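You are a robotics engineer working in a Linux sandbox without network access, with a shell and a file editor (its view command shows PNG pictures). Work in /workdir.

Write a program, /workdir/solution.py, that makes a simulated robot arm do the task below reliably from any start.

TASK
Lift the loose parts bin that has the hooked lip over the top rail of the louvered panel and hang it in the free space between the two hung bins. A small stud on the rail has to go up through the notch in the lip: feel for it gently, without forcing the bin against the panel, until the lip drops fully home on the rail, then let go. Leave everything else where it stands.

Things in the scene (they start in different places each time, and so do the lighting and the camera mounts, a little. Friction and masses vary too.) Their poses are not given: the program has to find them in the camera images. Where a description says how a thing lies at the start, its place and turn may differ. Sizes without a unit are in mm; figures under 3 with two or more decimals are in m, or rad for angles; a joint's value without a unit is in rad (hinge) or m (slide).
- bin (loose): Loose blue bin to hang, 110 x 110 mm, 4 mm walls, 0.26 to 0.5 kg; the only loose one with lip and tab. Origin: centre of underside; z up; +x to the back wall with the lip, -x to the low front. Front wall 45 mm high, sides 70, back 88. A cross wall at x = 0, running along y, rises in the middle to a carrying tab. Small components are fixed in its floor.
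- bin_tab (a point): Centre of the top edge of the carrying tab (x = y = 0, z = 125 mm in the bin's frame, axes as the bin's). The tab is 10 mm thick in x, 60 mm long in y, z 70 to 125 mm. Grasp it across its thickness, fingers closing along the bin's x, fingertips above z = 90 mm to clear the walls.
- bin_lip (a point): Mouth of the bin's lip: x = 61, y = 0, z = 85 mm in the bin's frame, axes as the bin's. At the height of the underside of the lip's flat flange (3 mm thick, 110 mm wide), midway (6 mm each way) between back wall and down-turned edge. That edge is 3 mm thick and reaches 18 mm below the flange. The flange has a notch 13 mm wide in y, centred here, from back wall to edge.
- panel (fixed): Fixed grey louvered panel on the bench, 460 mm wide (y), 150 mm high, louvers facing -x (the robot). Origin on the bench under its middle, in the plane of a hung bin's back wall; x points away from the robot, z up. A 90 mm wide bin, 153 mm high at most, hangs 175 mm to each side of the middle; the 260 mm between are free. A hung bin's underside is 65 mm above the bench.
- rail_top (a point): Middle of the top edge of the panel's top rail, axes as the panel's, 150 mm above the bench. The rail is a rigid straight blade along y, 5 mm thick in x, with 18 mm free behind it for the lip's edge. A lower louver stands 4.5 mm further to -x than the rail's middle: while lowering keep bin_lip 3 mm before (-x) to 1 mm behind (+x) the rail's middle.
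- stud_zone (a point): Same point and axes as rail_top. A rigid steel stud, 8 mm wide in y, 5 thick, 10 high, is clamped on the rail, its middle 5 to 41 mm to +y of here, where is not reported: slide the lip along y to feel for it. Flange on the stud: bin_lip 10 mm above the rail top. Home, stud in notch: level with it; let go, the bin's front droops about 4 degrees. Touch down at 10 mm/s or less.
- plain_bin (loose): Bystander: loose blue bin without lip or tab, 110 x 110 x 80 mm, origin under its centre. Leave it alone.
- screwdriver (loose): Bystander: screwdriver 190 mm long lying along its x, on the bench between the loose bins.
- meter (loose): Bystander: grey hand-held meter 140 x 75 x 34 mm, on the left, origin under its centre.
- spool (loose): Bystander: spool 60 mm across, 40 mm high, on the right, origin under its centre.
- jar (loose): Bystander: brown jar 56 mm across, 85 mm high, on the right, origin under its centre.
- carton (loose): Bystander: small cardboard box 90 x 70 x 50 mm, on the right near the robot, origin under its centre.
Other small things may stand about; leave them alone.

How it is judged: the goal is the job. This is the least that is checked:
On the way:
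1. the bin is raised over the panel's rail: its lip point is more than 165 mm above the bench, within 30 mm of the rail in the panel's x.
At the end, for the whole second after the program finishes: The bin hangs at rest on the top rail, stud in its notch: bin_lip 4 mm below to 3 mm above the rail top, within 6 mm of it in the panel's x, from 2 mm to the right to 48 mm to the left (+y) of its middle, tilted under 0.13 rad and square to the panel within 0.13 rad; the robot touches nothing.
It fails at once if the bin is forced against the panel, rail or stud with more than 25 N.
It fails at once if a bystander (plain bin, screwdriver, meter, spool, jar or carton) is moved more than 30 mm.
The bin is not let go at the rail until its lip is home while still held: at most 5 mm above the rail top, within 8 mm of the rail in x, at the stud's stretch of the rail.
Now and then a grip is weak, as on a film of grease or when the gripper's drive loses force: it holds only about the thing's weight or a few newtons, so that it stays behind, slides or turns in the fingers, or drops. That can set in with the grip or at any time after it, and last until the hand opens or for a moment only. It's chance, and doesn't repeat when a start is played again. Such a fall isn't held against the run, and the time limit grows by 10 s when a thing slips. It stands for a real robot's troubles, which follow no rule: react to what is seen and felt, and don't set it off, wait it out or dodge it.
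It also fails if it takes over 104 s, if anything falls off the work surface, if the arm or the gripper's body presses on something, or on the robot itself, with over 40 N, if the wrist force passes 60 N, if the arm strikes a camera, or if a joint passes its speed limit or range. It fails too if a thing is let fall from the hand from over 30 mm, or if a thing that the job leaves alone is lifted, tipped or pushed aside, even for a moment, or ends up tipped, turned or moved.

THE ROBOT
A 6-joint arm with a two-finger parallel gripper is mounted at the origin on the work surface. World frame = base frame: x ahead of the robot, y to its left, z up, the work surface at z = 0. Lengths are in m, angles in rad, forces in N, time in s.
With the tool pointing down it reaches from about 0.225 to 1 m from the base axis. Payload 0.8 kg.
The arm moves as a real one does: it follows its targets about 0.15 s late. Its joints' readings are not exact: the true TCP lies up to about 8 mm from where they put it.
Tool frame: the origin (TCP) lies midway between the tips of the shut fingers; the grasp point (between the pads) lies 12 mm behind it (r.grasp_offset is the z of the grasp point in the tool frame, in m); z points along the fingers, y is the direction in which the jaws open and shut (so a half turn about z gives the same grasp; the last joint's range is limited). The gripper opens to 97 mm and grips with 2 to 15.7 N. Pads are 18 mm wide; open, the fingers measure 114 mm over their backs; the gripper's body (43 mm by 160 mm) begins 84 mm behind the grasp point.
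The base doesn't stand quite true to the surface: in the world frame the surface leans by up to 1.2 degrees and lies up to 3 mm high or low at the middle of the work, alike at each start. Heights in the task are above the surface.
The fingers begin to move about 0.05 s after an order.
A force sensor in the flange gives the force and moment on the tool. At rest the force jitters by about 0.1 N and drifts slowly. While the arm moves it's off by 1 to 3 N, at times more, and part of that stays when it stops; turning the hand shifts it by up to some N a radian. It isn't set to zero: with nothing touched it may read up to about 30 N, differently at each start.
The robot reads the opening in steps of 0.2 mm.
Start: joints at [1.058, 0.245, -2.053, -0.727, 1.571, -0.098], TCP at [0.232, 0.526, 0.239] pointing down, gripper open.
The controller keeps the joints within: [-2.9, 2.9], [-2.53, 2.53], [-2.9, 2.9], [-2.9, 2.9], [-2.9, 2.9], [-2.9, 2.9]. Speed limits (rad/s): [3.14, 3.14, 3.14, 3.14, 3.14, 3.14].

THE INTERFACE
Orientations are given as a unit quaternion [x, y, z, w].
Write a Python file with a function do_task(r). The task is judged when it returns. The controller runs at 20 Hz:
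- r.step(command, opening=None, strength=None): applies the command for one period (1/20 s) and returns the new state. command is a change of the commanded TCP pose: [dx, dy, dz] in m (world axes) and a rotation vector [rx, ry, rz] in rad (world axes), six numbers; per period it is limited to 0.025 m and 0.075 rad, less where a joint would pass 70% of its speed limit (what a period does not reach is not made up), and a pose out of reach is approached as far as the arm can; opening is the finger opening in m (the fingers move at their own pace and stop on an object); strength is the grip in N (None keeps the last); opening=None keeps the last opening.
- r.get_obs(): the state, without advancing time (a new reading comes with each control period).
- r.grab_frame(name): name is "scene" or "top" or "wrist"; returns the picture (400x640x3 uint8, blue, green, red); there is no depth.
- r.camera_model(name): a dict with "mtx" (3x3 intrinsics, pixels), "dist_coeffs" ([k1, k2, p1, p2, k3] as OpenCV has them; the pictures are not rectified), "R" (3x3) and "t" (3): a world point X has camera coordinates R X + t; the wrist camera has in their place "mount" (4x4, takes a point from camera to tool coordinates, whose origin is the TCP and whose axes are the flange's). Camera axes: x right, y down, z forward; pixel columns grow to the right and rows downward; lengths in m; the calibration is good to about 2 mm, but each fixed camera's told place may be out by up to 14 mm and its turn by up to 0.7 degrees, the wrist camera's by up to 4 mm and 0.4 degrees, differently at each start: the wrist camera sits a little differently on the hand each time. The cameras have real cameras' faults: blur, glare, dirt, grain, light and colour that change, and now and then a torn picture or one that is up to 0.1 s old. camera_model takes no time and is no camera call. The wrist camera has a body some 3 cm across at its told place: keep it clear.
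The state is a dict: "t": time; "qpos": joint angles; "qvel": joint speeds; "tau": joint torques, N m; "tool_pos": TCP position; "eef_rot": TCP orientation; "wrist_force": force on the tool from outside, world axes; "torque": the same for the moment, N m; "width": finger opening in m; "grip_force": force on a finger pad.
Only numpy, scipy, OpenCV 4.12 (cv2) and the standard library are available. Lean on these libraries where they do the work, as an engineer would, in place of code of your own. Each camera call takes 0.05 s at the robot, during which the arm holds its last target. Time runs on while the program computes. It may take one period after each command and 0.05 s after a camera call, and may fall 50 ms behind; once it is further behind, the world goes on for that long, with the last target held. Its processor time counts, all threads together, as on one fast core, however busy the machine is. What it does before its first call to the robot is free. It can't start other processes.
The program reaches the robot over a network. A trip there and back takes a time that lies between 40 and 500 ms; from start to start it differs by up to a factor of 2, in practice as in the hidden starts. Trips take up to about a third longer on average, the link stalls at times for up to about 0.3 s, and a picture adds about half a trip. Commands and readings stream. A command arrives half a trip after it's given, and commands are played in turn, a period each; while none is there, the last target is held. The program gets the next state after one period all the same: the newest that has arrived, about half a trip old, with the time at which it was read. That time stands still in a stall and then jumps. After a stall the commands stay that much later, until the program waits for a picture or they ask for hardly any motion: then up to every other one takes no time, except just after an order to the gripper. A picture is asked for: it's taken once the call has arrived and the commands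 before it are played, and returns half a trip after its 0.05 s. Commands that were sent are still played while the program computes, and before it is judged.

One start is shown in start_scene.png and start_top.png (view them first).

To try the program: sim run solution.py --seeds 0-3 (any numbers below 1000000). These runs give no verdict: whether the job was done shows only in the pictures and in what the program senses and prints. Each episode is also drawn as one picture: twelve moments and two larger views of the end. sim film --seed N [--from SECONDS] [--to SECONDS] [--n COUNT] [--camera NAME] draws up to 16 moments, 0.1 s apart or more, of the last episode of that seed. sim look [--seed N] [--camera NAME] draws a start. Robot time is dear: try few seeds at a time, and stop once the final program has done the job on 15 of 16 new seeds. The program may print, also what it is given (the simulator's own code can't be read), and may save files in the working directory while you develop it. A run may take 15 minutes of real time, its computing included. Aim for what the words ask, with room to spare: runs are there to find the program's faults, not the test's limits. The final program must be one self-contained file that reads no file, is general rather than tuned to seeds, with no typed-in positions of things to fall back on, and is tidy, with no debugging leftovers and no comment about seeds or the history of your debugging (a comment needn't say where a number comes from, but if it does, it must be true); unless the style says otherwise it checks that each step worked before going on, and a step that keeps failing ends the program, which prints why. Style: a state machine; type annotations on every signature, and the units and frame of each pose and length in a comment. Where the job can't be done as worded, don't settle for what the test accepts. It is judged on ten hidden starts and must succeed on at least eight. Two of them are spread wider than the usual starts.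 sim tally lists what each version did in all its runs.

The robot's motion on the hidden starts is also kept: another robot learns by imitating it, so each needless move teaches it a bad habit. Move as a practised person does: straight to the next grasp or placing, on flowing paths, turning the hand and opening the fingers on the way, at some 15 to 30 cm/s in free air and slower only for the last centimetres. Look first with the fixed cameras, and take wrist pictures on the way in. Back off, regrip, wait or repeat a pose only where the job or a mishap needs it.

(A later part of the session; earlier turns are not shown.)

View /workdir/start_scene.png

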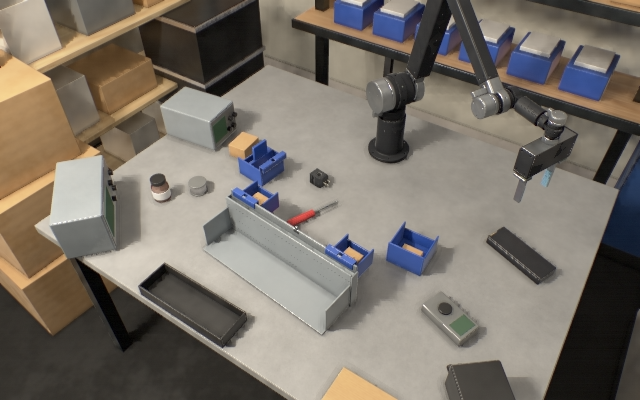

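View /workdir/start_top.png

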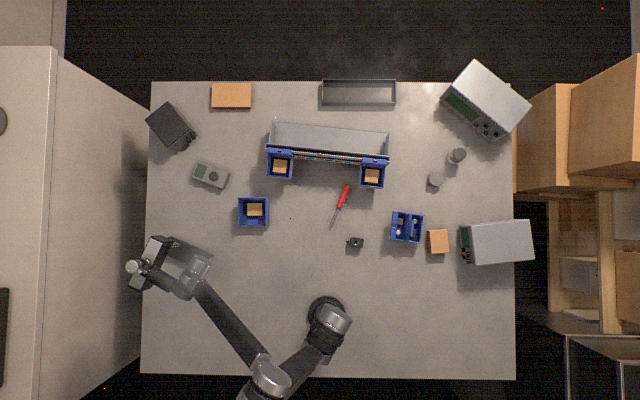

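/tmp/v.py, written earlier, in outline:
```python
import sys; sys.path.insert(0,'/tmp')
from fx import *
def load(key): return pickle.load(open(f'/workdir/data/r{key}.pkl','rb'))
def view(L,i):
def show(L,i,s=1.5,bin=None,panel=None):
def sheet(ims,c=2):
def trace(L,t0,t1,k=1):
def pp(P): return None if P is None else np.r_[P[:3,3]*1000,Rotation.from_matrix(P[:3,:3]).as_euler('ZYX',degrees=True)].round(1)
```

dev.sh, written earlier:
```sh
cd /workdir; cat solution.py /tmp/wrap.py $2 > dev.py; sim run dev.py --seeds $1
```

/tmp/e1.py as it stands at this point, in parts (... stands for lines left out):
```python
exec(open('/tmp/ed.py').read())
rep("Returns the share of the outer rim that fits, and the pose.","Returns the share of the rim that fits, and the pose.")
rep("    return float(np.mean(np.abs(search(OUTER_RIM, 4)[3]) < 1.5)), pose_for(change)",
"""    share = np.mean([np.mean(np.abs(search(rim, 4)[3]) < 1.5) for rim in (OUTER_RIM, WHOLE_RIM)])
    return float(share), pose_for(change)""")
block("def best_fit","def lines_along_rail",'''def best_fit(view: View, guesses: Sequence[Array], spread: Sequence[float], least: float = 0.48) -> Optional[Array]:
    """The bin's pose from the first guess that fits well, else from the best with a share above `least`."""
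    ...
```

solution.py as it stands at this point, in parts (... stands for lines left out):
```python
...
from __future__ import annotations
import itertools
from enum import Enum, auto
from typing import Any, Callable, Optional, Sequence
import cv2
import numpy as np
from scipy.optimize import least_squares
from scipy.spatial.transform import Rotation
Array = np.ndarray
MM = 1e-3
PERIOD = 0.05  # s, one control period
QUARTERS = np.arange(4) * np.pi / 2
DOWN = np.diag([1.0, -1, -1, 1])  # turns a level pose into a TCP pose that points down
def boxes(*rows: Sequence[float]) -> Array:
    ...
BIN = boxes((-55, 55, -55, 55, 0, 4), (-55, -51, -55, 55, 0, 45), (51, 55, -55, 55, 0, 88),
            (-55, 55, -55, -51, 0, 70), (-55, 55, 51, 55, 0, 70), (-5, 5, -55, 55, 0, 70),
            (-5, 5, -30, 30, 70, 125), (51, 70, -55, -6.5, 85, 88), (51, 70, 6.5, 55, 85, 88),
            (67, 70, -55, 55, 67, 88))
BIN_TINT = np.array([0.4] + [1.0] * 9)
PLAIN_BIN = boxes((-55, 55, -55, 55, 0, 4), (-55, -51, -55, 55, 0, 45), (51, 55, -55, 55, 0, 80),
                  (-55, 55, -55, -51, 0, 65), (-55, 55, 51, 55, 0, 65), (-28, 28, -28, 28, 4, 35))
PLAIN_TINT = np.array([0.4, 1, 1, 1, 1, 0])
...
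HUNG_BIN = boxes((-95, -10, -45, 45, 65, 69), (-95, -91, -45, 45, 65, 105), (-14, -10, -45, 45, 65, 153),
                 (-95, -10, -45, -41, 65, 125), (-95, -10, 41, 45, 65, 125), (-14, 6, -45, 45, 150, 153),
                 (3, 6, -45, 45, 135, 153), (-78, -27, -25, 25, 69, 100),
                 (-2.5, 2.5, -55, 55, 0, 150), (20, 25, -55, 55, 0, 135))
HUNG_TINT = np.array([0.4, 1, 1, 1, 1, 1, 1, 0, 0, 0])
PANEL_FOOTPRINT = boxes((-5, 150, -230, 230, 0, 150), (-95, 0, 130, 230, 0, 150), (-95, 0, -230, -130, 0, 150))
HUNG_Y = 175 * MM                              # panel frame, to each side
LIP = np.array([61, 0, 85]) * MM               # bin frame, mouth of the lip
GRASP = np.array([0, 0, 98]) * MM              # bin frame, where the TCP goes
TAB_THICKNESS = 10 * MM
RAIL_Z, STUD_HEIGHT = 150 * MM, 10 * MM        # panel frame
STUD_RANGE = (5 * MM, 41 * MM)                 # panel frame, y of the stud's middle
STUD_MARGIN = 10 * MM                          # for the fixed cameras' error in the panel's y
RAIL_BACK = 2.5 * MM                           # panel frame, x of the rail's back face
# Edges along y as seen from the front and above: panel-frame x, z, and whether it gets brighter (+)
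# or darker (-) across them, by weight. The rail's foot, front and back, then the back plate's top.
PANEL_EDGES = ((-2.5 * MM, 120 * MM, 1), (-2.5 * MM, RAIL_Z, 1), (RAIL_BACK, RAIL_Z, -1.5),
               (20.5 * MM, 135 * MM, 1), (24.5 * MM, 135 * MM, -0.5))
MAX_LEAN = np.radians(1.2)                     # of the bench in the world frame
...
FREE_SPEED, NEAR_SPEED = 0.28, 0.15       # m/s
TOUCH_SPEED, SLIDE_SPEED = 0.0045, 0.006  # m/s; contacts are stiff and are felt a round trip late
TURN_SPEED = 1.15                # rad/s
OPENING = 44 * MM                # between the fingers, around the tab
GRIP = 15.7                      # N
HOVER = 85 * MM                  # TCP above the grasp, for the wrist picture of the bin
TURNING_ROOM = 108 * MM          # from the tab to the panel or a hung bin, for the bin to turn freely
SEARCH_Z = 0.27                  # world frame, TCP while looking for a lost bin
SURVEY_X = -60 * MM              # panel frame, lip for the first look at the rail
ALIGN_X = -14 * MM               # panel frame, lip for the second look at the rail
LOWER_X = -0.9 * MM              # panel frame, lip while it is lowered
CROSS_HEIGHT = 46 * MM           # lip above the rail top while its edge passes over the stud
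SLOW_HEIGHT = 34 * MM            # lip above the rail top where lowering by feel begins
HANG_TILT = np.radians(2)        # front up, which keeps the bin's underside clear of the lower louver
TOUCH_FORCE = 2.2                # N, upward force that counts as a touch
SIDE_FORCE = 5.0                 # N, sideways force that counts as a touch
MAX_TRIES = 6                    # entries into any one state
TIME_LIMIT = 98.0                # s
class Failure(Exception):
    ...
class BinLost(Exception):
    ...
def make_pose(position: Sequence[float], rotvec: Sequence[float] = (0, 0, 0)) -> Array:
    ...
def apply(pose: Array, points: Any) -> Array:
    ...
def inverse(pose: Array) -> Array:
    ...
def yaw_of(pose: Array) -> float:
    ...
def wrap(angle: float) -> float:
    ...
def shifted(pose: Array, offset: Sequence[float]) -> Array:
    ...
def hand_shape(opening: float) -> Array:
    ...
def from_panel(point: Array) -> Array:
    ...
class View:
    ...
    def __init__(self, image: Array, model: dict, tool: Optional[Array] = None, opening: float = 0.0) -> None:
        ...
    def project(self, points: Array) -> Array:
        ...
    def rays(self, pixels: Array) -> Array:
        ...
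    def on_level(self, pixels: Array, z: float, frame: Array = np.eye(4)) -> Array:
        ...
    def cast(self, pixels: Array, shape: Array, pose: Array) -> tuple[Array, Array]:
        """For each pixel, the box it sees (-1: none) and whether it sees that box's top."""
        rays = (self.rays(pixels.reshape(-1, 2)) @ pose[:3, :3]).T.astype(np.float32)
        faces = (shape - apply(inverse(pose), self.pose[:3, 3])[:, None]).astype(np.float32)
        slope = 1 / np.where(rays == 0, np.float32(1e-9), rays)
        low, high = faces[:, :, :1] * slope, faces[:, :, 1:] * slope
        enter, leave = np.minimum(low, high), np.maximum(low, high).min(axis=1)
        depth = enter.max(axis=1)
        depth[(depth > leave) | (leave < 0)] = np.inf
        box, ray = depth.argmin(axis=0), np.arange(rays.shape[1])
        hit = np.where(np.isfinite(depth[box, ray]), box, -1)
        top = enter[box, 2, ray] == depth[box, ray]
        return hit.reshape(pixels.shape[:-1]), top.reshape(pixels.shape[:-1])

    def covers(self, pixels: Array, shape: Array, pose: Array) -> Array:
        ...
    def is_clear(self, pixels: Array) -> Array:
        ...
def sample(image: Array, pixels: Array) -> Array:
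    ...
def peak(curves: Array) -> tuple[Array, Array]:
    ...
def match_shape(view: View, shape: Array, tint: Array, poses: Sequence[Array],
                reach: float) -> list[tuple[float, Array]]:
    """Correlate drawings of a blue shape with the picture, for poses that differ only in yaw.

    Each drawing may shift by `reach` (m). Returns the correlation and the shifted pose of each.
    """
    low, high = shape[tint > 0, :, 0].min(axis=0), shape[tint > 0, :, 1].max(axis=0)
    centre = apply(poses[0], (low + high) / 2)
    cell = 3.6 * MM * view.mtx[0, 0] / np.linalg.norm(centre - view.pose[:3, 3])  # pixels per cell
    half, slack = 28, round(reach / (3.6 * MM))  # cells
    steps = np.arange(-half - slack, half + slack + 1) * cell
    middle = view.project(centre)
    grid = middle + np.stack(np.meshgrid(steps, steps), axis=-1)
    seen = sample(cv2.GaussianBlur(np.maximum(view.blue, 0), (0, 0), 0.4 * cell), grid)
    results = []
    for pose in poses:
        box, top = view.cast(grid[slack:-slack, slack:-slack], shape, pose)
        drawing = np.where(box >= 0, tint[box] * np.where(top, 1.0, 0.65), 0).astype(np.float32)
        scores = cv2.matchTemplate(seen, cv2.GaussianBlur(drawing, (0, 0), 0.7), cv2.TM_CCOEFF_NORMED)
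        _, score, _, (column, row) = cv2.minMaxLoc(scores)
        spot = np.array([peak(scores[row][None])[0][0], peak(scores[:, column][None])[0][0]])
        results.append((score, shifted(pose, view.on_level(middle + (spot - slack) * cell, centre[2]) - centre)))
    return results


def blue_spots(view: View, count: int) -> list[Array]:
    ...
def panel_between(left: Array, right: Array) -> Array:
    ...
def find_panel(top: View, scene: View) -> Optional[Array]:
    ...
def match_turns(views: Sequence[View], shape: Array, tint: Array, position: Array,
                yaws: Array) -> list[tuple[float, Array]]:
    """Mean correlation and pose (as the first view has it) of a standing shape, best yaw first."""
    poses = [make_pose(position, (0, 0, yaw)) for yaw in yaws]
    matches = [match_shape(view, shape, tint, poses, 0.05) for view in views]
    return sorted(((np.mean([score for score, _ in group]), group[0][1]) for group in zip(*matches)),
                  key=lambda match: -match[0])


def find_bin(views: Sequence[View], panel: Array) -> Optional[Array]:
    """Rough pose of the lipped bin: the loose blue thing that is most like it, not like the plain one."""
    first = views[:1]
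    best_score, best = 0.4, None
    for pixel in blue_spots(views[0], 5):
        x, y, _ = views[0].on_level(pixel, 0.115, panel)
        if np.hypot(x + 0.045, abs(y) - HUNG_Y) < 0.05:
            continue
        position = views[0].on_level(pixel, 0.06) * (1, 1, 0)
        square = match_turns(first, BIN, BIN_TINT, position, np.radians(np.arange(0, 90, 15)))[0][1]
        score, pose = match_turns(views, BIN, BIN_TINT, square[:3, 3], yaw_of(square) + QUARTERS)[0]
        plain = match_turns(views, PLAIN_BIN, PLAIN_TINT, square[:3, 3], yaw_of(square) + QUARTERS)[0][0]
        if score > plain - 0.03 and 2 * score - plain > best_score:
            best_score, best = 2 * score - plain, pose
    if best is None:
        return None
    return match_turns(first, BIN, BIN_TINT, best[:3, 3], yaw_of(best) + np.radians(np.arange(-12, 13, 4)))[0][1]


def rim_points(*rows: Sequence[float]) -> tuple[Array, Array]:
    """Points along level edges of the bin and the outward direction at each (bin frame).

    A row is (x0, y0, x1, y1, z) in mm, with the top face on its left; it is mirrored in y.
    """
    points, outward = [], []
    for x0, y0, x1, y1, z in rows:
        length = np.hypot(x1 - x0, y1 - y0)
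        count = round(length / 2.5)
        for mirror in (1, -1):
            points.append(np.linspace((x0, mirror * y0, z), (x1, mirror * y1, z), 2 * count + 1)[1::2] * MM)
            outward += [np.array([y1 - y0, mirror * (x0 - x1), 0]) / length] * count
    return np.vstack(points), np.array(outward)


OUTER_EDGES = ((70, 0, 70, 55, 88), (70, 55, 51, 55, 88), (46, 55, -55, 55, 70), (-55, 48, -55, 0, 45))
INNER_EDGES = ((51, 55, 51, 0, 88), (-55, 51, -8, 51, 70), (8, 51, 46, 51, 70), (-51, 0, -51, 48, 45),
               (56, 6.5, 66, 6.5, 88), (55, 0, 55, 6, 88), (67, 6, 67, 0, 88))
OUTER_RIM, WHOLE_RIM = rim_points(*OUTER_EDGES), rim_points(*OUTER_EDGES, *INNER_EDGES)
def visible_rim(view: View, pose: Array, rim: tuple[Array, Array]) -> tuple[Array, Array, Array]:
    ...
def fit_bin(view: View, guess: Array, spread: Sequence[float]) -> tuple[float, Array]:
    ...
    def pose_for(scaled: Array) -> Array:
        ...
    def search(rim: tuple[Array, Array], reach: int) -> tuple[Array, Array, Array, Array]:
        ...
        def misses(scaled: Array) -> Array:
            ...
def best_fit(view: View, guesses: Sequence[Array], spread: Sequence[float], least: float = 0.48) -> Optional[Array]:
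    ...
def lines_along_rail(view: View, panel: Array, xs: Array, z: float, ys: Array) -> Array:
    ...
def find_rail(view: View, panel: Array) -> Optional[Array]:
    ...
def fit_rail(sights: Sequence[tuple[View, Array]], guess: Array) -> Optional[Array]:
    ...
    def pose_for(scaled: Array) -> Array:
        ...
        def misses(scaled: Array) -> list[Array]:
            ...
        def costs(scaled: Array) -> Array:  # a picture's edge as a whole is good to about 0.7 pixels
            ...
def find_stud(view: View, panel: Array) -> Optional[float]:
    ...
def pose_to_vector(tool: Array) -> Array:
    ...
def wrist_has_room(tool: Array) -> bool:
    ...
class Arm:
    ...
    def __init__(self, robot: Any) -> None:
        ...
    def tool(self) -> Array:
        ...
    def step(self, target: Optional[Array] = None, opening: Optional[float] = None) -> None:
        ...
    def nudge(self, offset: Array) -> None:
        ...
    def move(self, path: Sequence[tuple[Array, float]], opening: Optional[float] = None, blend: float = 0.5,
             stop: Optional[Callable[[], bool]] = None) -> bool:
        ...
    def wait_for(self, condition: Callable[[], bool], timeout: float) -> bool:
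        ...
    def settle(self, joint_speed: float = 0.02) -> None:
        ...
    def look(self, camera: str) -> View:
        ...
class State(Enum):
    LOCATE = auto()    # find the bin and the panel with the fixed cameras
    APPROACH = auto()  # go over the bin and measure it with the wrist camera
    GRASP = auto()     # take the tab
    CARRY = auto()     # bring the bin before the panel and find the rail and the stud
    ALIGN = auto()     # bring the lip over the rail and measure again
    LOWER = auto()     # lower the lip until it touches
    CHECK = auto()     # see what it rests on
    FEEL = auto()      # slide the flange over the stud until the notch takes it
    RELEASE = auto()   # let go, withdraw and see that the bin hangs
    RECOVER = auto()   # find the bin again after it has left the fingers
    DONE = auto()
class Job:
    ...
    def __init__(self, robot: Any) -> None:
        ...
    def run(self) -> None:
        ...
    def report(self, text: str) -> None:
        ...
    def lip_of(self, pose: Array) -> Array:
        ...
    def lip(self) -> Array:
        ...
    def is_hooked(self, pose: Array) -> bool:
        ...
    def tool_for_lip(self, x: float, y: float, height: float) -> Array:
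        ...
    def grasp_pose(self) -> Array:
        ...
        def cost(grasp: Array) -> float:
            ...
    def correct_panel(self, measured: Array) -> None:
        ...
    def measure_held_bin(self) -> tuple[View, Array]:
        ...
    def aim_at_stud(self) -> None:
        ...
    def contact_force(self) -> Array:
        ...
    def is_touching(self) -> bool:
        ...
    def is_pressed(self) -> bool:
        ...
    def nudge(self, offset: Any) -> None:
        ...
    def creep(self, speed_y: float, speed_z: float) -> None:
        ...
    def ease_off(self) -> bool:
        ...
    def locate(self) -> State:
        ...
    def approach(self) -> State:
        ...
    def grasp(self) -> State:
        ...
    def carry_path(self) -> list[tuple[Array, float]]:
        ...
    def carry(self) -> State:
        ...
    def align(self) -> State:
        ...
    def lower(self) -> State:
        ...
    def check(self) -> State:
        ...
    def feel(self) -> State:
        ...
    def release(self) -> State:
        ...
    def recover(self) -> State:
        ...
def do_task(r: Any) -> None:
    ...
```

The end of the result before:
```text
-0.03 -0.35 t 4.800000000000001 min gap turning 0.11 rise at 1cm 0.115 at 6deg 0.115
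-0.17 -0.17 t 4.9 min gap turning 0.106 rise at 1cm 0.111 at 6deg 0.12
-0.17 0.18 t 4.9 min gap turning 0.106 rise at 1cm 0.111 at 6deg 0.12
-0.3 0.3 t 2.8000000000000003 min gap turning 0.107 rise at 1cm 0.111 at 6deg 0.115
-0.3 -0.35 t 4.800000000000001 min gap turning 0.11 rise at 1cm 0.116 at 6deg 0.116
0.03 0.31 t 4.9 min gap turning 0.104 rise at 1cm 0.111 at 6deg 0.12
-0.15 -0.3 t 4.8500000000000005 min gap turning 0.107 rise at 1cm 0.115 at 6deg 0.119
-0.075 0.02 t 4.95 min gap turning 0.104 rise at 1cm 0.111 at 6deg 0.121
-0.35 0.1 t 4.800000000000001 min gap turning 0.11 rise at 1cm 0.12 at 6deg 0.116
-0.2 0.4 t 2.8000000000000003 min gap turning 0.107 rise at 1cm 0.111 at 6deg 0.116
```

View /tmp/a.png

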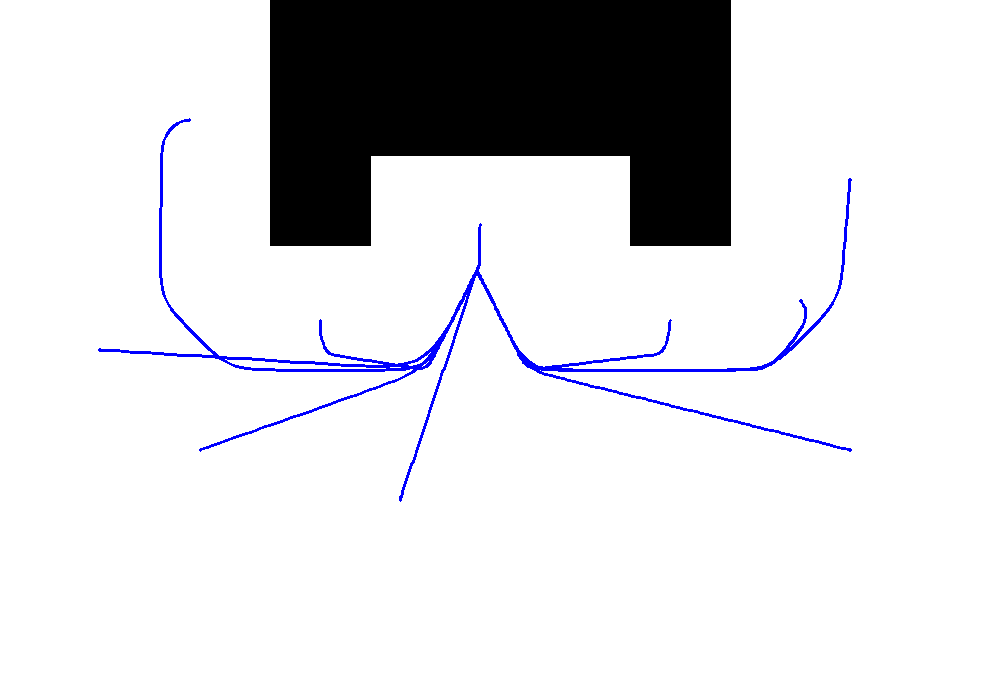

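```bash
cd /workdir; cat > /tmp/h3.py <<'E'
_n={}
def _hook(s,c,o,g):
    st=_L.get('state');_n[st]=_n.get(st,0)+1
    want,k,weak={272685:('CARRY',3,1),41229:('LOWER',20,1),160067:('GRASP',1,1),75510:('CARRY',30,1),89297:('CARRY',42,0),307473:('ALIGN',12,1)}[_L['key']]
    if st==want and _n[st]==k:
        if weak: _n['weak']=1
        else: o=0.016
    if not weak and st==want and _n[st]==k+3: o=0.0
    if _n.get('weak')==1 and s.job.arm.state['width']<.012: _n['weak']=2
    if _n.get('weak')==2 and o is not None and o>.02: _n['weak']=0
    if _n.get('weak'): g=2.0
    return c,o,g
E
for s in 1-2 4-5 7-8; do bash /tmp/dev.sh $s /tmp/h3.py| grep -v -E "drawn|printed|0.0 s  LOCATE"; done
```

```text
seed 1: ran (34.22 s, 0.62 s of it while the program computed)
  peaks (forces smoothed over 0.04 s; joint_speed as a share of its limit): {'wrist_N': 5.37, 'joint_speed': 0.3}
    key 307473
      0.4 s  APPROACH
      4.6 s  GRASP
      6.2 s  CARRY
      9.5 s  ALIGN
     10.9 s  the bin has slipped out of the fingers
     10.9 s  RECOVER
     12.6 s  APPROACH
     14.2 s  GRASP
     15.7 s  CARRY
     20.1 s  ALIGN
     22.2 s  LOWER
     30.8 s  CHECK
     31.1 s  lip at x 1.2, y 16.9, 0.8 mm above the rail
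     31.1 s  RELEASE
     32.9 s  the bin hangs on the rail
    shares [0.83, 0.79, 0.76, 0.85, 0.84, 0.8, 0.81, 0.84] stud [15.4, 16.0, 16.0, 16.1]
    railz [-2.8, -4.9, -4.9, -5.1]
seed 2: ran (30.55 s, 1.85 s of it while the program computed)
  peaks (forces smoothed over 0.04 s; joint_speed as a share of its limit): {'wrist_N': 5.67, 'joint_speed': 0.46}
    key 89297
      0.5 s  APPROACH
      5.1 s  GRASP
      6.7 s  CARRY
      9.2 s  the bin has slipped out of the fingers
      9.2 s  RECOVER
     11.6 s  APPROACH
     13.2 s  no upright bin is where it was expected
     13.2 s  RECOVER
     15.0 s  APPROACH
     16.6 s  no upright bin is where it was expected
     16.6 s  RECOVER
     18.4 s  APPROACH
     20.2 s  no upright bin is where it was expected
     20.2 s  RECOVER
     22.0 s  APPROACH
     23.6 s  no upright bin is where it was expected
     23.6 s  RECOVER
     25.5 s  APPROACH
     27.1 s  no upright bin is where it was expected
     27.1 s  RECOVER
    Stopped APPROACH was tried 6 times and the bin does not hang
    shares [0.93, 0.44, 0.49, 0.47, 0.44, 0.22, 0.13, 0.34, 0.4, 0.58, 0.47, 0.41, 0.46, 0.54, 0.5, 0.41, 0.48, 0.12, 0.16, 0.38, 0.41] stud []
    railz []
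2 run
seed 4: ran (29.45 s, 0.58 s of it while the program computed)
  peaks (forces smoothed over 0.04 s; joint_speed as a share of its limit): {'wrist_N': 4.62, 'joint_speed': 0.48}
    key 160067
      0.5 s  APPROACH
      3.0 s  GRASP
      5.5 s  no firm grip on the tab (10.0 mm, 2.0 N)
      5.5 s  RECOVER
      8.1 s  APPROACH
      9.8 s  GRASP
     11.3 s  CARRY
     14.3 s  ALIGN
     16.6 s  LOWER
     25.8 s  CHECK
     26.2 s  lip at x 0.7, y 33.2, -2.9 mm above the rail
     26.2 s  RELEASE
     28.1 s  the bin hangs on the rail
    shares [0.89, 0.89, 0.78, 0.8, 0.83, 0.87] stud [33.6, 32.6]
    railz [-2.0, -5.0]
seed 5: ran (25.84 s, 1.93 s of it while the program computed)
  peaks (forces smoothed over 0.04 s; joint_speed as a share of its limit): {'wrist_N': 5.55, 'joint_speed': 0.38}
    key 75510
      0.5 s  APPROACH
      3.3 s  GRASP
      4.8 s  CARRY
      6.6 s  the bin has slipped out of the fingers
      6.6 s  RECOVER
      8.5 s  APPROACH
     10.0 s  no upright bin is where it was expected
     10.0 s  RECOVER
     11.6 s  APPROACH
     13.1 s  no upright bin is where it was expected
     13.1 s  RECOVER
     14.8 s  APPROACH
     16.4 s  no upright bin is where it was expected
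     16.4 s  RECOVER
     18.1 s  APPROACH
     19.5 s  no upright bin is where it was expected
     19.5 s  RECOVER
     21.2 s  APPROACH
     22.6 s  no upright bin is where it was expected
     22.6 s  RECOVER
    Stopped APPROACH was tried 6 times and the bin does not hang
    shares [0.83, 0.47, 0.56, 0.38, 0.43, 0.56, 0.56, 0.46, 0.5, 0.6, 0.59, 0.43, 0.43, 0.57, 0.55, 0.4, 0.43, 0.55, 0.56, 0.41, 0.41] stud []
    railz []
2 run
seed 7: ran (24.02 s, 0.33 s of it while the program computed)
  peaks (forces smoothed over 0.04 s; joint_speed as a share of its limit): {'wrist_N': 6.61, 'joint_speed': 0.51}
    key 41229
      0.4 s  APPROACH
      5.1 s  GRASP
      6.6 s  CARRY
     10.6 s  ALIGN
     12.9 s  LOWER
     20.5 s  CHECK
     20.8 s  lip at x 1.7, y 16.6, 2.7 mm above the rail
     20.8 s  RELEASE
     22.6 s  the bin hangs on the rail
    shares [0.85, 0.76, 0.82, 0.77, 0.84] stud [15.8, 15.4]
    railz [-10.3, -9.0]
seed 8: ran (29.75 s, 0.27 s of it while the program computed)
  peaks (forces smoothed over 0.04 s; joint_speed as a share of its limit): {'wrist_N': 23.16, 'joint_speed': 0.54}
    key 272685
      0.3 s  APPROACH
      3.0 s  GRASP
      4.4 s  CARRY
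      7.0 s  ALIGN
      8.9 s  LOWER
     18.7 s  CHECK
     19.0 s  lip at x 2.2, y 41.3, -6.6 mm above the rail
     19.0 s  ALIGN
     22.8 s  LOWER
     23.0 s  the bin has slipped out of the fingers
     23.0 s  RECOVER
     24.6 s  GRASP
     26.2 s  CHECK
     26.6 s  lip at x -2.8, y 44.0, 2.9 mm above the rail
     26.6 s  RELEASE
     28.4 s  the bin hangs on the rail
    shares [0.94, 0.92, 0.9, 0.84, 0.81, 0.91, 0.83, 0.96] stud [41.3, 41.2, 41.2]
    railz [-2.3, -2.5, -2.7]
2 run
```

```bash
cd /tmp; python3 v.py 89297:3,4 75510:3,4 272685:4,5;python3 -c "
from v import *
L=load(272685);events(L);trace(L,16.5,23.2,5)
L=load(75510);L['ev']=[e for e in L['ev'] if e[1] in (3,4)];events(L)"
```

View /tmp/a.png

```text
find_panel 1 [647.2  59.3   0.    4.7   0.    0. ]
find_bin 1 [386.5 243.5   0.   60.    0.    0. ]
fit_bin 2 0.94 [379.1 247.1  -0.5  61.6  -0.7   0.2] tool in bin [   3.3   -7.4  184.4   88.4    0.2 -179.3]
fit_bin 3 0.92 [512.3  74.4 110.8   4.8   1.8   0.5] tool in bin [   1.7   -0.    98.7   90.    -0.3 -180. ]
find_rail 3 [637.4  62.7  -2.3   4.7  -0.2   0.7]
fit_rail 3 [638.3  62.8  -2.3   4.8  -0.2   0.7]
fit_bin 4 0.9 [556.9  96.3 111.8   4.8   1.8   0.8] tool in bin [   1.4    0.4   98.7   90.    -0.4 -180. ]
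fit_rail 4 [638.4  62.8  -2.5   4.8  -0.2   0.7]
fit_bin 5 0.84 [573.3  99.1  58.3   4.8   1.7   1.4] tool in bin [  -1.7    0.6  101.4   90.     0.2 -180. ]
fit_bin 6 0.81 [549.9  95.5  95.6   4.8   1.9  -0. ] tool in bin [   5.2    0.1  118.    90.    -0.6 -180. ]
fit_rail 6 [638.5  62.8  -2.7   4.8  -0.2   0.7]
fit_bin 7 0.91 [576.3 101.5  59.9   5.   -4.    1.2] tool in bin [  12.9    1.5  210.1   89.8    1.1 -175.9]
fit_bin 8 0.83 [576.9 101.4  61.7   5.   -4.    1.3] tool in bin [  3.6   1.4  97.7  90.   -0.1 180. ]
fit_bin 9 0.96 [576.7 101.8  59.8   5.1  -4.5   1.5] tool in bin [  11.6    3.3  183.9   89.8    0.1 -179.5]
16.51 LOWER [ 0.   0.  -0.2] [-0.9 41.7  5.6] [1.8 0.2 2.6] [-0.09  0.04  0.03] 10.1 2.0
16.76 LOWER [-0.   0.  -0.2] [-0.9 41.7  4.5] [2.3 0.1 2.4] [-0.11  0.05  0.02] 10.1 2.0
17.00 LOWER [ 0.   0.  -0.2] [-0.9 41.6  3.4] [ 1.8 -0.7  2.7] [-0.1   0.02  0.05] 10.1 2.0
17.25 LOWER [ 0.   0.  -0.2] [-0.9 41.6  2.2] [ 2.2 -0.1  2.4] [-0.09  0.04  0.03] 10.1 2.0
17.51 LOWER [ 0.   0.  -0.2] [-0.9 41.6  1.1] [ 2.  -0.2  2.5] [-0.09  0.03  0.04] 10.1 2.0
17.73 LOWER [0. 0. 0.] [-0.9 41.6  0.5] [1.7 0.1 1.9] [-0.09  0.02  0.04] 10.1 2.0
18.01 LOWER [-0.   0.  -0.2] [-0.7 41.6 -0.6] [ 1.9 -0.3  3. ] [-0.06  0.02  0.05] 10.1 2.0
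18.26 LOWER [-0.  -0.  -0.2] [-0.4 41.5 -1.2] [ 3.  -0.6  2.7] [-0.07 -0.06  0.05] 10.3 2.0
18.50 LOWER [ 0.   0.  -0.2] [-1.  41.5 -2.8] [ 2.3 -0.3  3.9] [-0.08  0.04  0.05] 10.7 2.1
18.76 CHECK [0. 0. 0.] [-0.9 41.4 -3.5] [-1.  -1.9  8.6] [-0.34  0.63  0.08] 10.9 1.9
19.24 ALIGN [-0.2 -0.   0.7] [ 2.2 41.3 -6.6] [-0.4 -1.   8.9] [-0.26  0.39  0.06] 10.9 2.0
19.48 ALIGN [-0.3 -0.   1. ] [ 1.  41.3 -7.6] [1.2 0.4 6.2] [-0.07  0.13  0.06] 11.3 2.0
19.73 ALIGN [-0.  -0.   1.9] [-0.5 40.9 -3.9] [4.1 0.4 2.2] [-0.04 -0.43  0.04] 10.5 2.0
19.99 ALIGN [-0. -0.  2.] [-2.9 41.6  3.5] [5.3 0.6 1.3] [-0.02 -0.69  0.02] 11.5 1.8
20.24 ALIGN [-0. -0.  2.] [-2.7 41.8 13.9] [ 4.1 -0.5  1.1] [-0.04 -0.2   0.05] 10.1 1.9
20.48 ALIGN [-0. -0.  2.] [-1.4 41.9 25.4] [ 1.9 -0.2  2.4] [-0.07 -0.09  0.04] 10.1 1.9
20.52 ALIGN [-2.5 -0.2  1.1] [-1.2 42.  28.9] [ 2.  -0.3  1.3] [-0.06 -0.09  0.04] 9.8 1.9
20.98 ALIGN [-0.2 -0.  -0. ] [-1.1 42.  37.8] [ 2.3 -1.   2. ] [-0.04 -0.09  0.03] 9.8 2.0
21.23 ALIGN [0. 0. 0.] [-2.6 42.2 49.6] [ 2.8 -0.3  2.8] [-0.07 -0.    0.03] 9.8 2.0
21.49 ALIGN [0. 0. 0.] [-12.5  42.3  48. ] [ 2.4 -0.4  1.7] [-0.06  0.06  0.05] 9.8 2.0
21.93 ALIGN [2.1 0.1 1.3] [-21.5  42.4  30.5] [ 2.  -0.7  2.4] [-0.07  0.03  0.02] 9.8 2.0
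22.19 ALIGN [2.1 0.1 1.3] [-20.3  42.9  31.9] [ 1.3 -0.9  2.7] [-0.05  0.06  0.03] 9.8 2.0
22.43 ALIGN [ 0.   0.  -1.2] [-6.3 42.  42.7] [1.6 0.4 2.4] [-0.09 -0.01  0.01] 9.8 2.0
22.69 ALIGN [ 0.   0.  -0.5] [-0.6 41.6 41.5] [1.3 0.1 2.3] [-0.09  0.06  0.02] 9.8 2.0
22.94 LOWER [-0.1 -0.  -0.2] [ 1.9 41.6 37.6] [ 1.9 -0.5  3. ] [-0.07  0.03  0.03] 8.8 1.9
23.19 RECOVER [0. 0. 0.] [ 2.7 41.6 37.5] [ 2.3 -0.4  5.4] [-0.09  0.04  0.04] 0.4 0.0
find_bin 3 [585.3  -0.3   0.   11.    0.    0. ]
fit_bin 4 0.47 [568.2   5.5  31.5   5.3  17.4   1.4] tool in bin [-29.7  -3.  151.1  95.5   3.  162.8]
fit_bin 4 0.56 [ 612.6   11.8   36.9 -175.4    5.1   -2.7] tool in bin [  14.6    2.1  149.7  -83.7    2.  -174.7]
fit_bin 4 0.38 [638.5 -32.3   0.5  88.   19.1 -20.1] tool in bin [ -30.9  -12.4  191.3    6.3  -22.2 -163.4]
fit_bin 4 0.43 [644.9  -5.2  13.9 -92.2 -19.3  29.5] tool in bin [  53.3   28.   170.3 -177.6  -23.2 -153.3]
```

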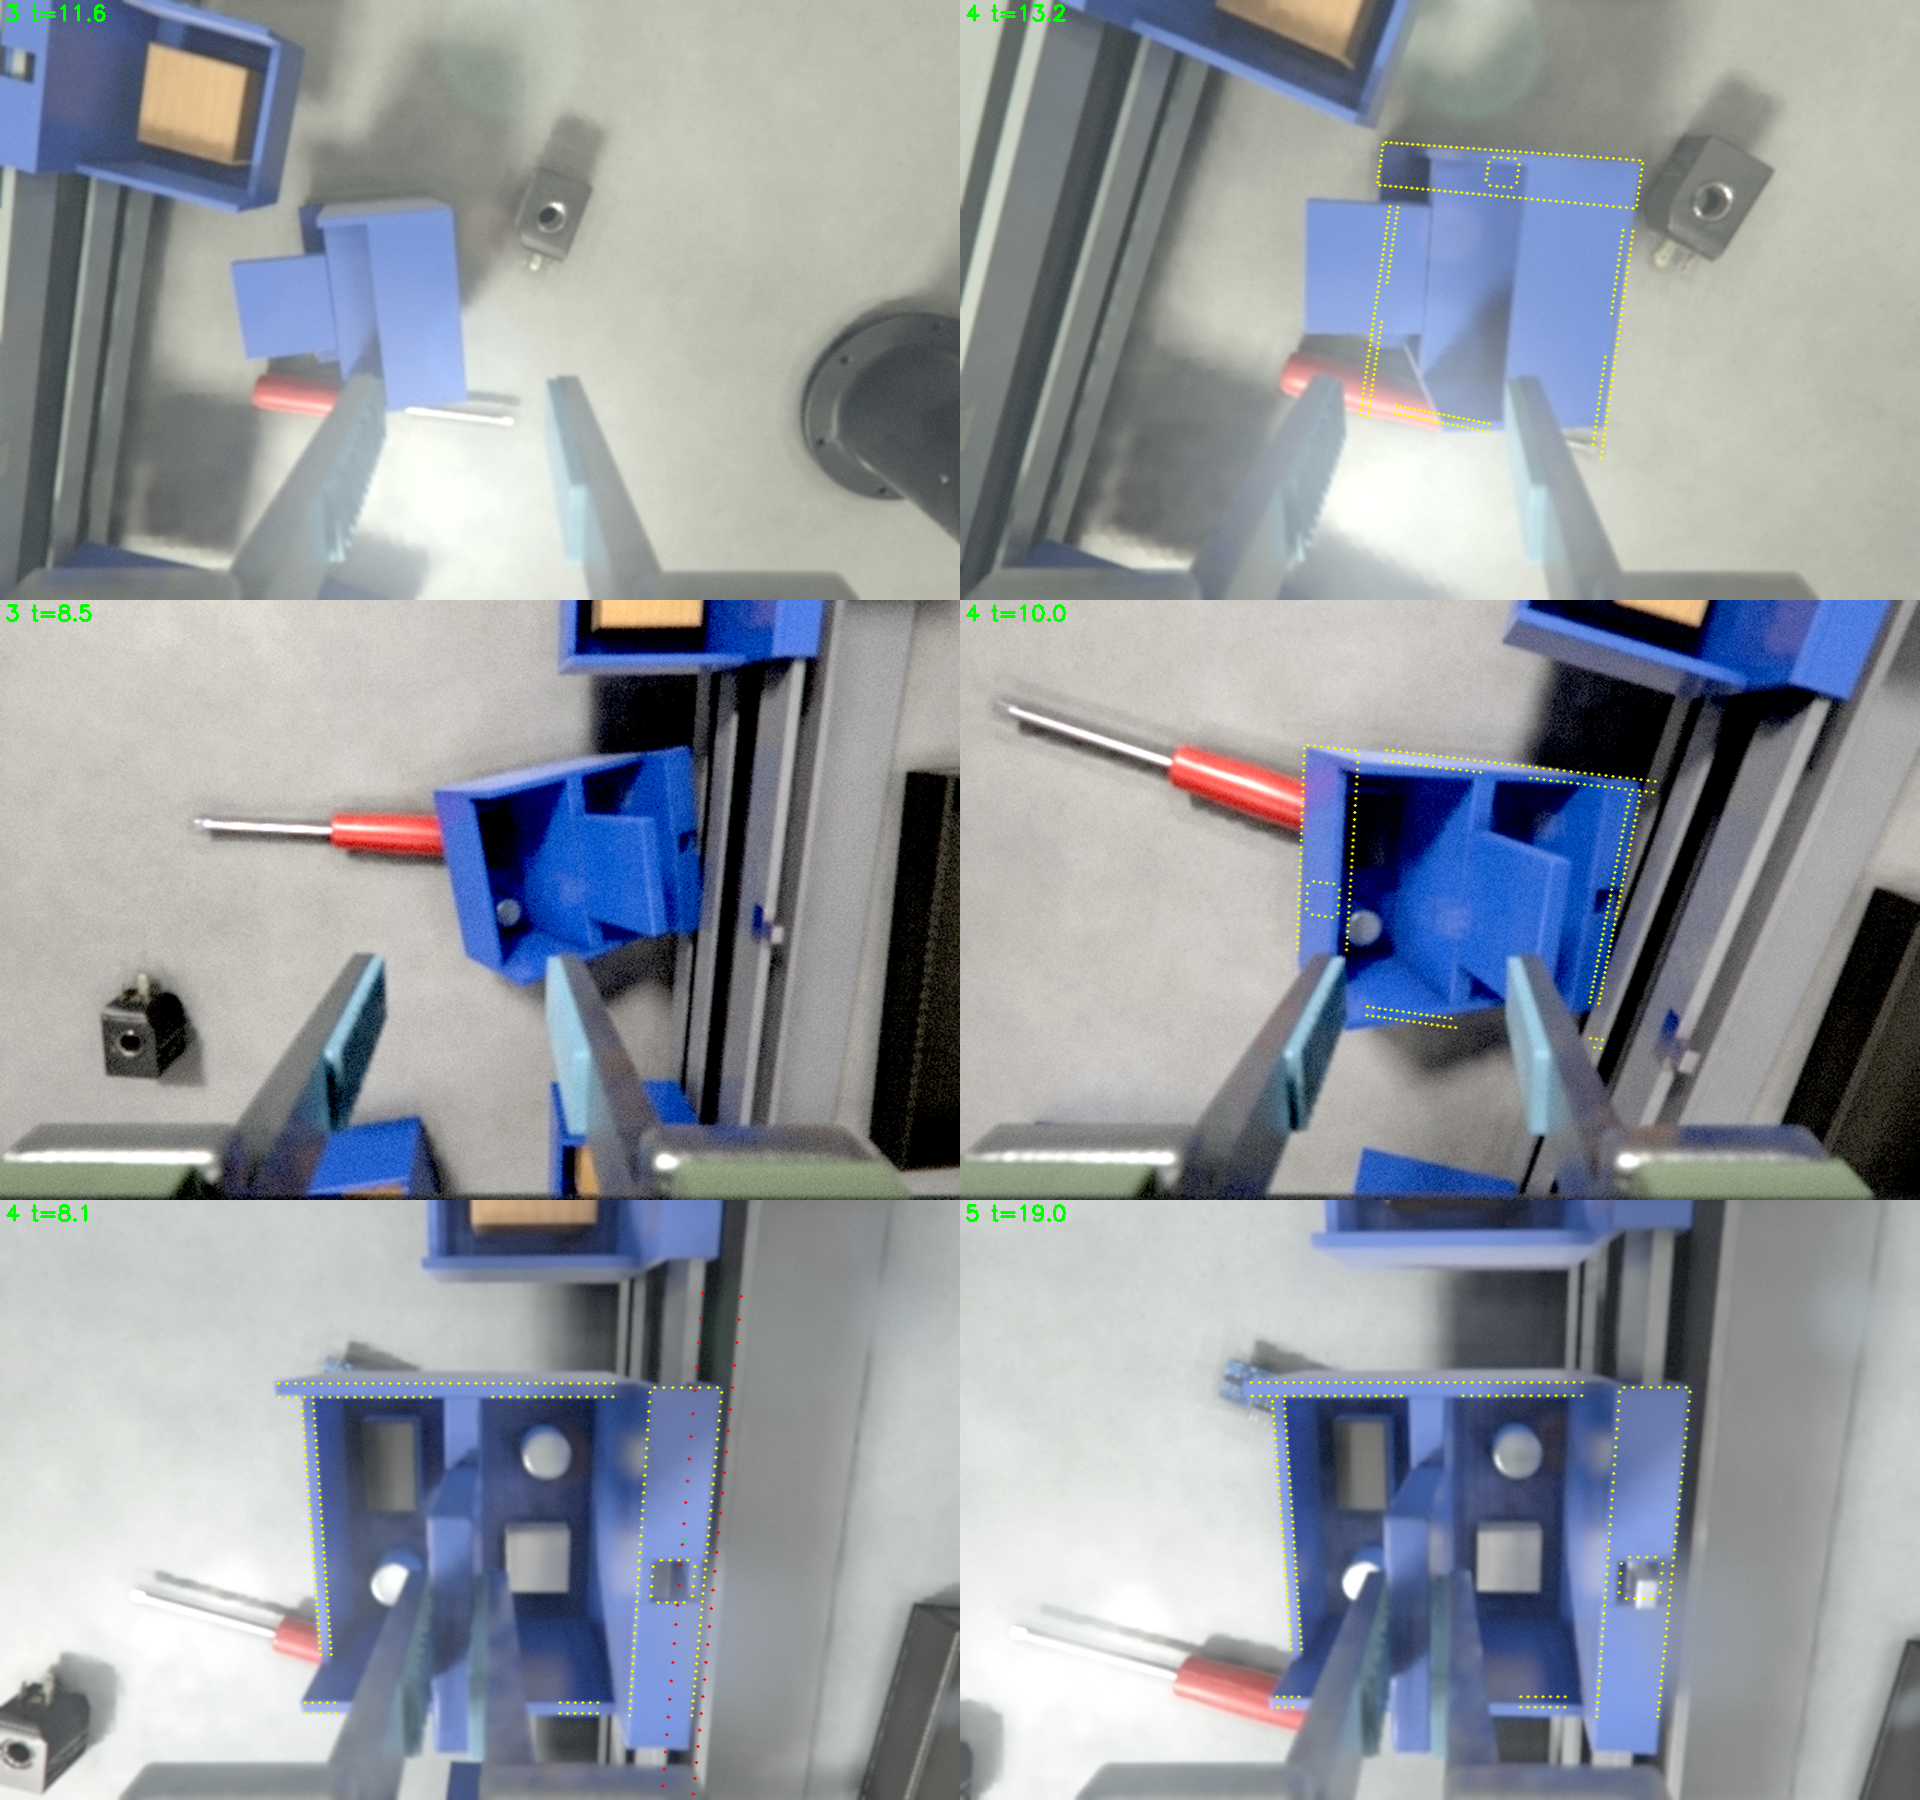

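```bash
cd /workdir; cp data/r89297.pkl data/back.pkl; cp data/r75510.pkl data/lean.pkl; cat > /tmp/e1.py <<'E'
exec(open('/tmp/ed.py').read())
rep('''whether it sees that box's top."""''','''whether it sees that box's uppermost face."""''')
rep("top = enter[box, 2, ray] ==","top = enter[box, np.abs(pose[2, :3]).argmax(), ray] ==")
rep("for poses that differ only in yaw.","for poses around one centre.")
rep("def rim_points(",'''def match_fallen(view: View, panel: Array) -> list[tuple[float, Array]]:
    """Correlation and pose of the bin for each way it may lie after a fall, best first (wrist picture)."""
    corners = np.vstack([list(itertools.product(*box)) for box in BIN])
    middle = (corners.min(axis=0) + corners.max(axis=0)) / 2  # bin frame
    matches = []
    for pixel in loose_spots(view, panel, 3):
        spot = view.on_level(pixel, 0.06)
        plain = match_turns([view], PLAIN_BIN, PLAIN_TINT, spot * (1, 1, 0), np.radians(np.arange(0, 360, 20)))[0][0]
        for attitude in FALLEN_ATTITUDES:
            lying = make_pose((0, 0, 0), attitude) @ make_pose(-middle)
            centre = np.r_[spot[:2], panel[2, 3] - apply(lying, corners)[:, 2].min()]
            yaws = np.radians(np.arange(0, 360, 20))
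            for step in (7, 0):  # degrees, for the next and finer round
                poses = [make_pose(centre, (0, 0, yaw)) @ lying for yaw in yaws]
                (score, pose), yaw = max(zip(match_shape(view, BIN, BIN_TINT, poses, 0.04), yaws), key=lambda m: m[0][0])
                centre, yaws = apply(pose, middle), yaw + np.radians([-step, 0, step])
            if score > max(plain - 0.03, 0.6):
                matches.append((score, pose))
    return sorted(matches, key=lambda match: -match[0])


def rim_points(''')
rep('''def find_bin(views''','''def loose_spots(view: View, panel: Array, count: int) -> list[Array]:
    """Those of the blue patches that are not the hung bins."""
    spots = [(pixel, view.on_level(pixel, 0.115, panel)) for pixel in blue_spots(view, count)]
    return [pixel for pixel, (x, y, _) in spots if np.hypot(x + 0.045, abs(y) - HUNG_Y) > 0.05]


def find_bin(views''')
block("    for pixel in blue_spots(views[0], 5):","        position = views[0]","    for pixel in loose_spots(views[0], panel, 5):\n")
rep("TAB_THICKNESS = 10 * MM\n",'''PINCH = np.array([0, 0, 110]) * MM             # bin frame, where the pads hold a fallen bin to stand it up
TAB_THICKNESS, TAB_LENGTH = 10 * MM, 60 * MM
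# Rotation vectors: upright, leaning four ways, then on its back (propped by the lip), front and sides.
FALLEN_ATTITUDES = ((0, 0, 0), (0, 0.5, 0), (0, -0.5, 0), (0.5, 0, 0), (-0.5, 0, 0),
                    (0, 1.35, 0), (0, -np.pi / 2, 0), (np.pi / 2, 0, 0), (-np.pi / 2, 0, 0))
''')
save()
E
python3 /tmp/e1.py; cd /tmp; cat > t3.py <<'E'
from v import *
ims=[]
for f,fr in (('tipped',(3,4)),('back',(3,4)),('lean',(3,4)),('r307473',(5,6)),('r160067',(3,))):
    L=pickle.load(open(f'/workdir/data/{f}.pkl','rb'));P=[e[2] for e in L['ev'] if e[0]=='find_panel'][0];P=shifted(P,(0,0,-.005))
    for i in fr:
        v=view(L,i);t=time.process_time();M=match_fallen(v,P);t=time.process_time()-t
        print(f,i,round(t,2),[(round(s,2),(p[2,:3]).round(1).tolist(),round(fit_bin(v,p,(.02,.02,.01,.2,.2,.2))[0],2) if p[2,2]>.6 else '') for s,p in M[:4]])
        im=show(L,i,s=1,bin=make_pose((5,5,0)))
        if M: draw(im,v,BIN,M[0][1],(0,255,255),1)
        ims.append(im)
sheet(ims,3)
L=load(272685);trace(L,25.6,26.8,2)
E
python3 t3.py
```

View /tmp/a.png

```text
tipped 3 2.26 [(0.9, [1.0, 0.0, 0.0], ''), (0.87, [-1.0, 0.0, 0.2], ''), (0.82, [-1.0, 0.0, 0.2], ''), (0.82, [0.5, 0.0, 0.9], 0.34)]
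tipped 4 2.17 [(0.94, [1.0, 0.0, 0.0], ''), (0.86, [-1.0, 0.0, 0.2], ''), (0.81, [0.0, -1.0, 0.0], ''), (0.8, [0.5, 0.0, 0.9], 0.23)]
back 3 2.9 [(0.92, [-1.0, 0.0, 0.2], ''), (0.83, [1.0, 0.0, 0.0], ''), (0.82, [0.0, 1.0, 0.0], ''), (0.81, [0.0, -1.0, 0.0], '')]
back 4 2.0 [(0.91, [-1.0, 0.0, 0.2], ''), (0.85, [1.0, 0.0, 0.0], ''), (0.81, [0.5, 0.0, 0.9], 0.09), (0.8, [-0.5, 0.0, 0.9], 0.58)]
lean 3 1.78 [(0.9, [-0.5, 0.0, 0.9], 0.51), (0.79, [0.0, -0.5, 0.9], 0.33), (0.77, [0.0, 0.0, 1.0], 0.54), (0.74, [-1.0, 0.0, 0.2], '')]
lean 4 1.66 [(0.88, [-0.5, 0.0, 0.9], 0.59), (0.75, [1.0, 0.0, 0.0], ''), (0.74, [-1.0, 0.0, 0.2], ''), (0.74, [0.0, -0.5, 0.9], 0.54)]
r307473 5 2.22 [(0.9, [0.0, 0.0, 1.0], 0.81), (0.81, [0.0, 0.5, 0.9], 0.8), (0.77, [0.5, 0.0, 0.9], 0.41), (0.74, [1.0, 0.0, 0.0], '')]
r307473 6 1.69 [(0.88, [0.0, 0.0, 1.0], 0.85), (0.79, [1.0, 0.0, 0.0], ''), (0.77, [0.0, 0.5, 0.9], 0.85), (0.74, [-0.5, 0.0, 0.9], 0.85)]
r160067 3 2.52 [(0.96, [0.0, 0.0, 1.0], 0.82), (0.85, [0.0, -0.5, 0.9], 0.82), (0.83, [1.0, 0.0, 0.0], ''), (0.83, [0.5, 0.0, 0.9], 0.44)]
25.70 GRASP [ 0.1  0.  -0.9] [ 0.4 47.7 16. ] [2.5 0.  5.8] [-0.08  0.09  0.03] 44.0 0.0
25.79 GRASP [0. 0. 0.] [ 1.1 47.6  2.6] [ 1.5 -0.8  5.6] [-0.09  0.09  0.02] 44.0 0.0
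25.90 GRASP [0. 0. 0.] [ 0.7 47.7 -8.2] [2.1 0.2 5.2] [-0.09  0.08  0.03] 44.0 0.0
25.99 GRASP [0. 0. 0.] [ -0.4  46.9 -13.5] [ 1.6 -0.6  6.1] [-0.11  0.09  0.03] 36.0 0.0
26.06 GRASP [0. 0. 0.] [ -0.9  45.9 -15.6] [ 1.6 -0.8  5.9] [-0.1   0.08  0.03] 26.7 0.0
26.06 GRASP [0. 0. 0.] [ -0.9  45.7 -15.7] [ 1.6 -0.8  5.9] [-0.1   0.08  0.03] 26.7 0.0
26.29 CHECK [0. 0. 0.] [-4.1 45.4  2.5] [-12.4  -1.   22.8] [-0.2   2.82  0.14] 10.3 16.0
26.74 RELEASE [0. 0. 0.] [-2.8 43.9  0. ] [-12.3  -1.1  22.8] [-0.2   2.83  0.12] 10.3 16.0
```

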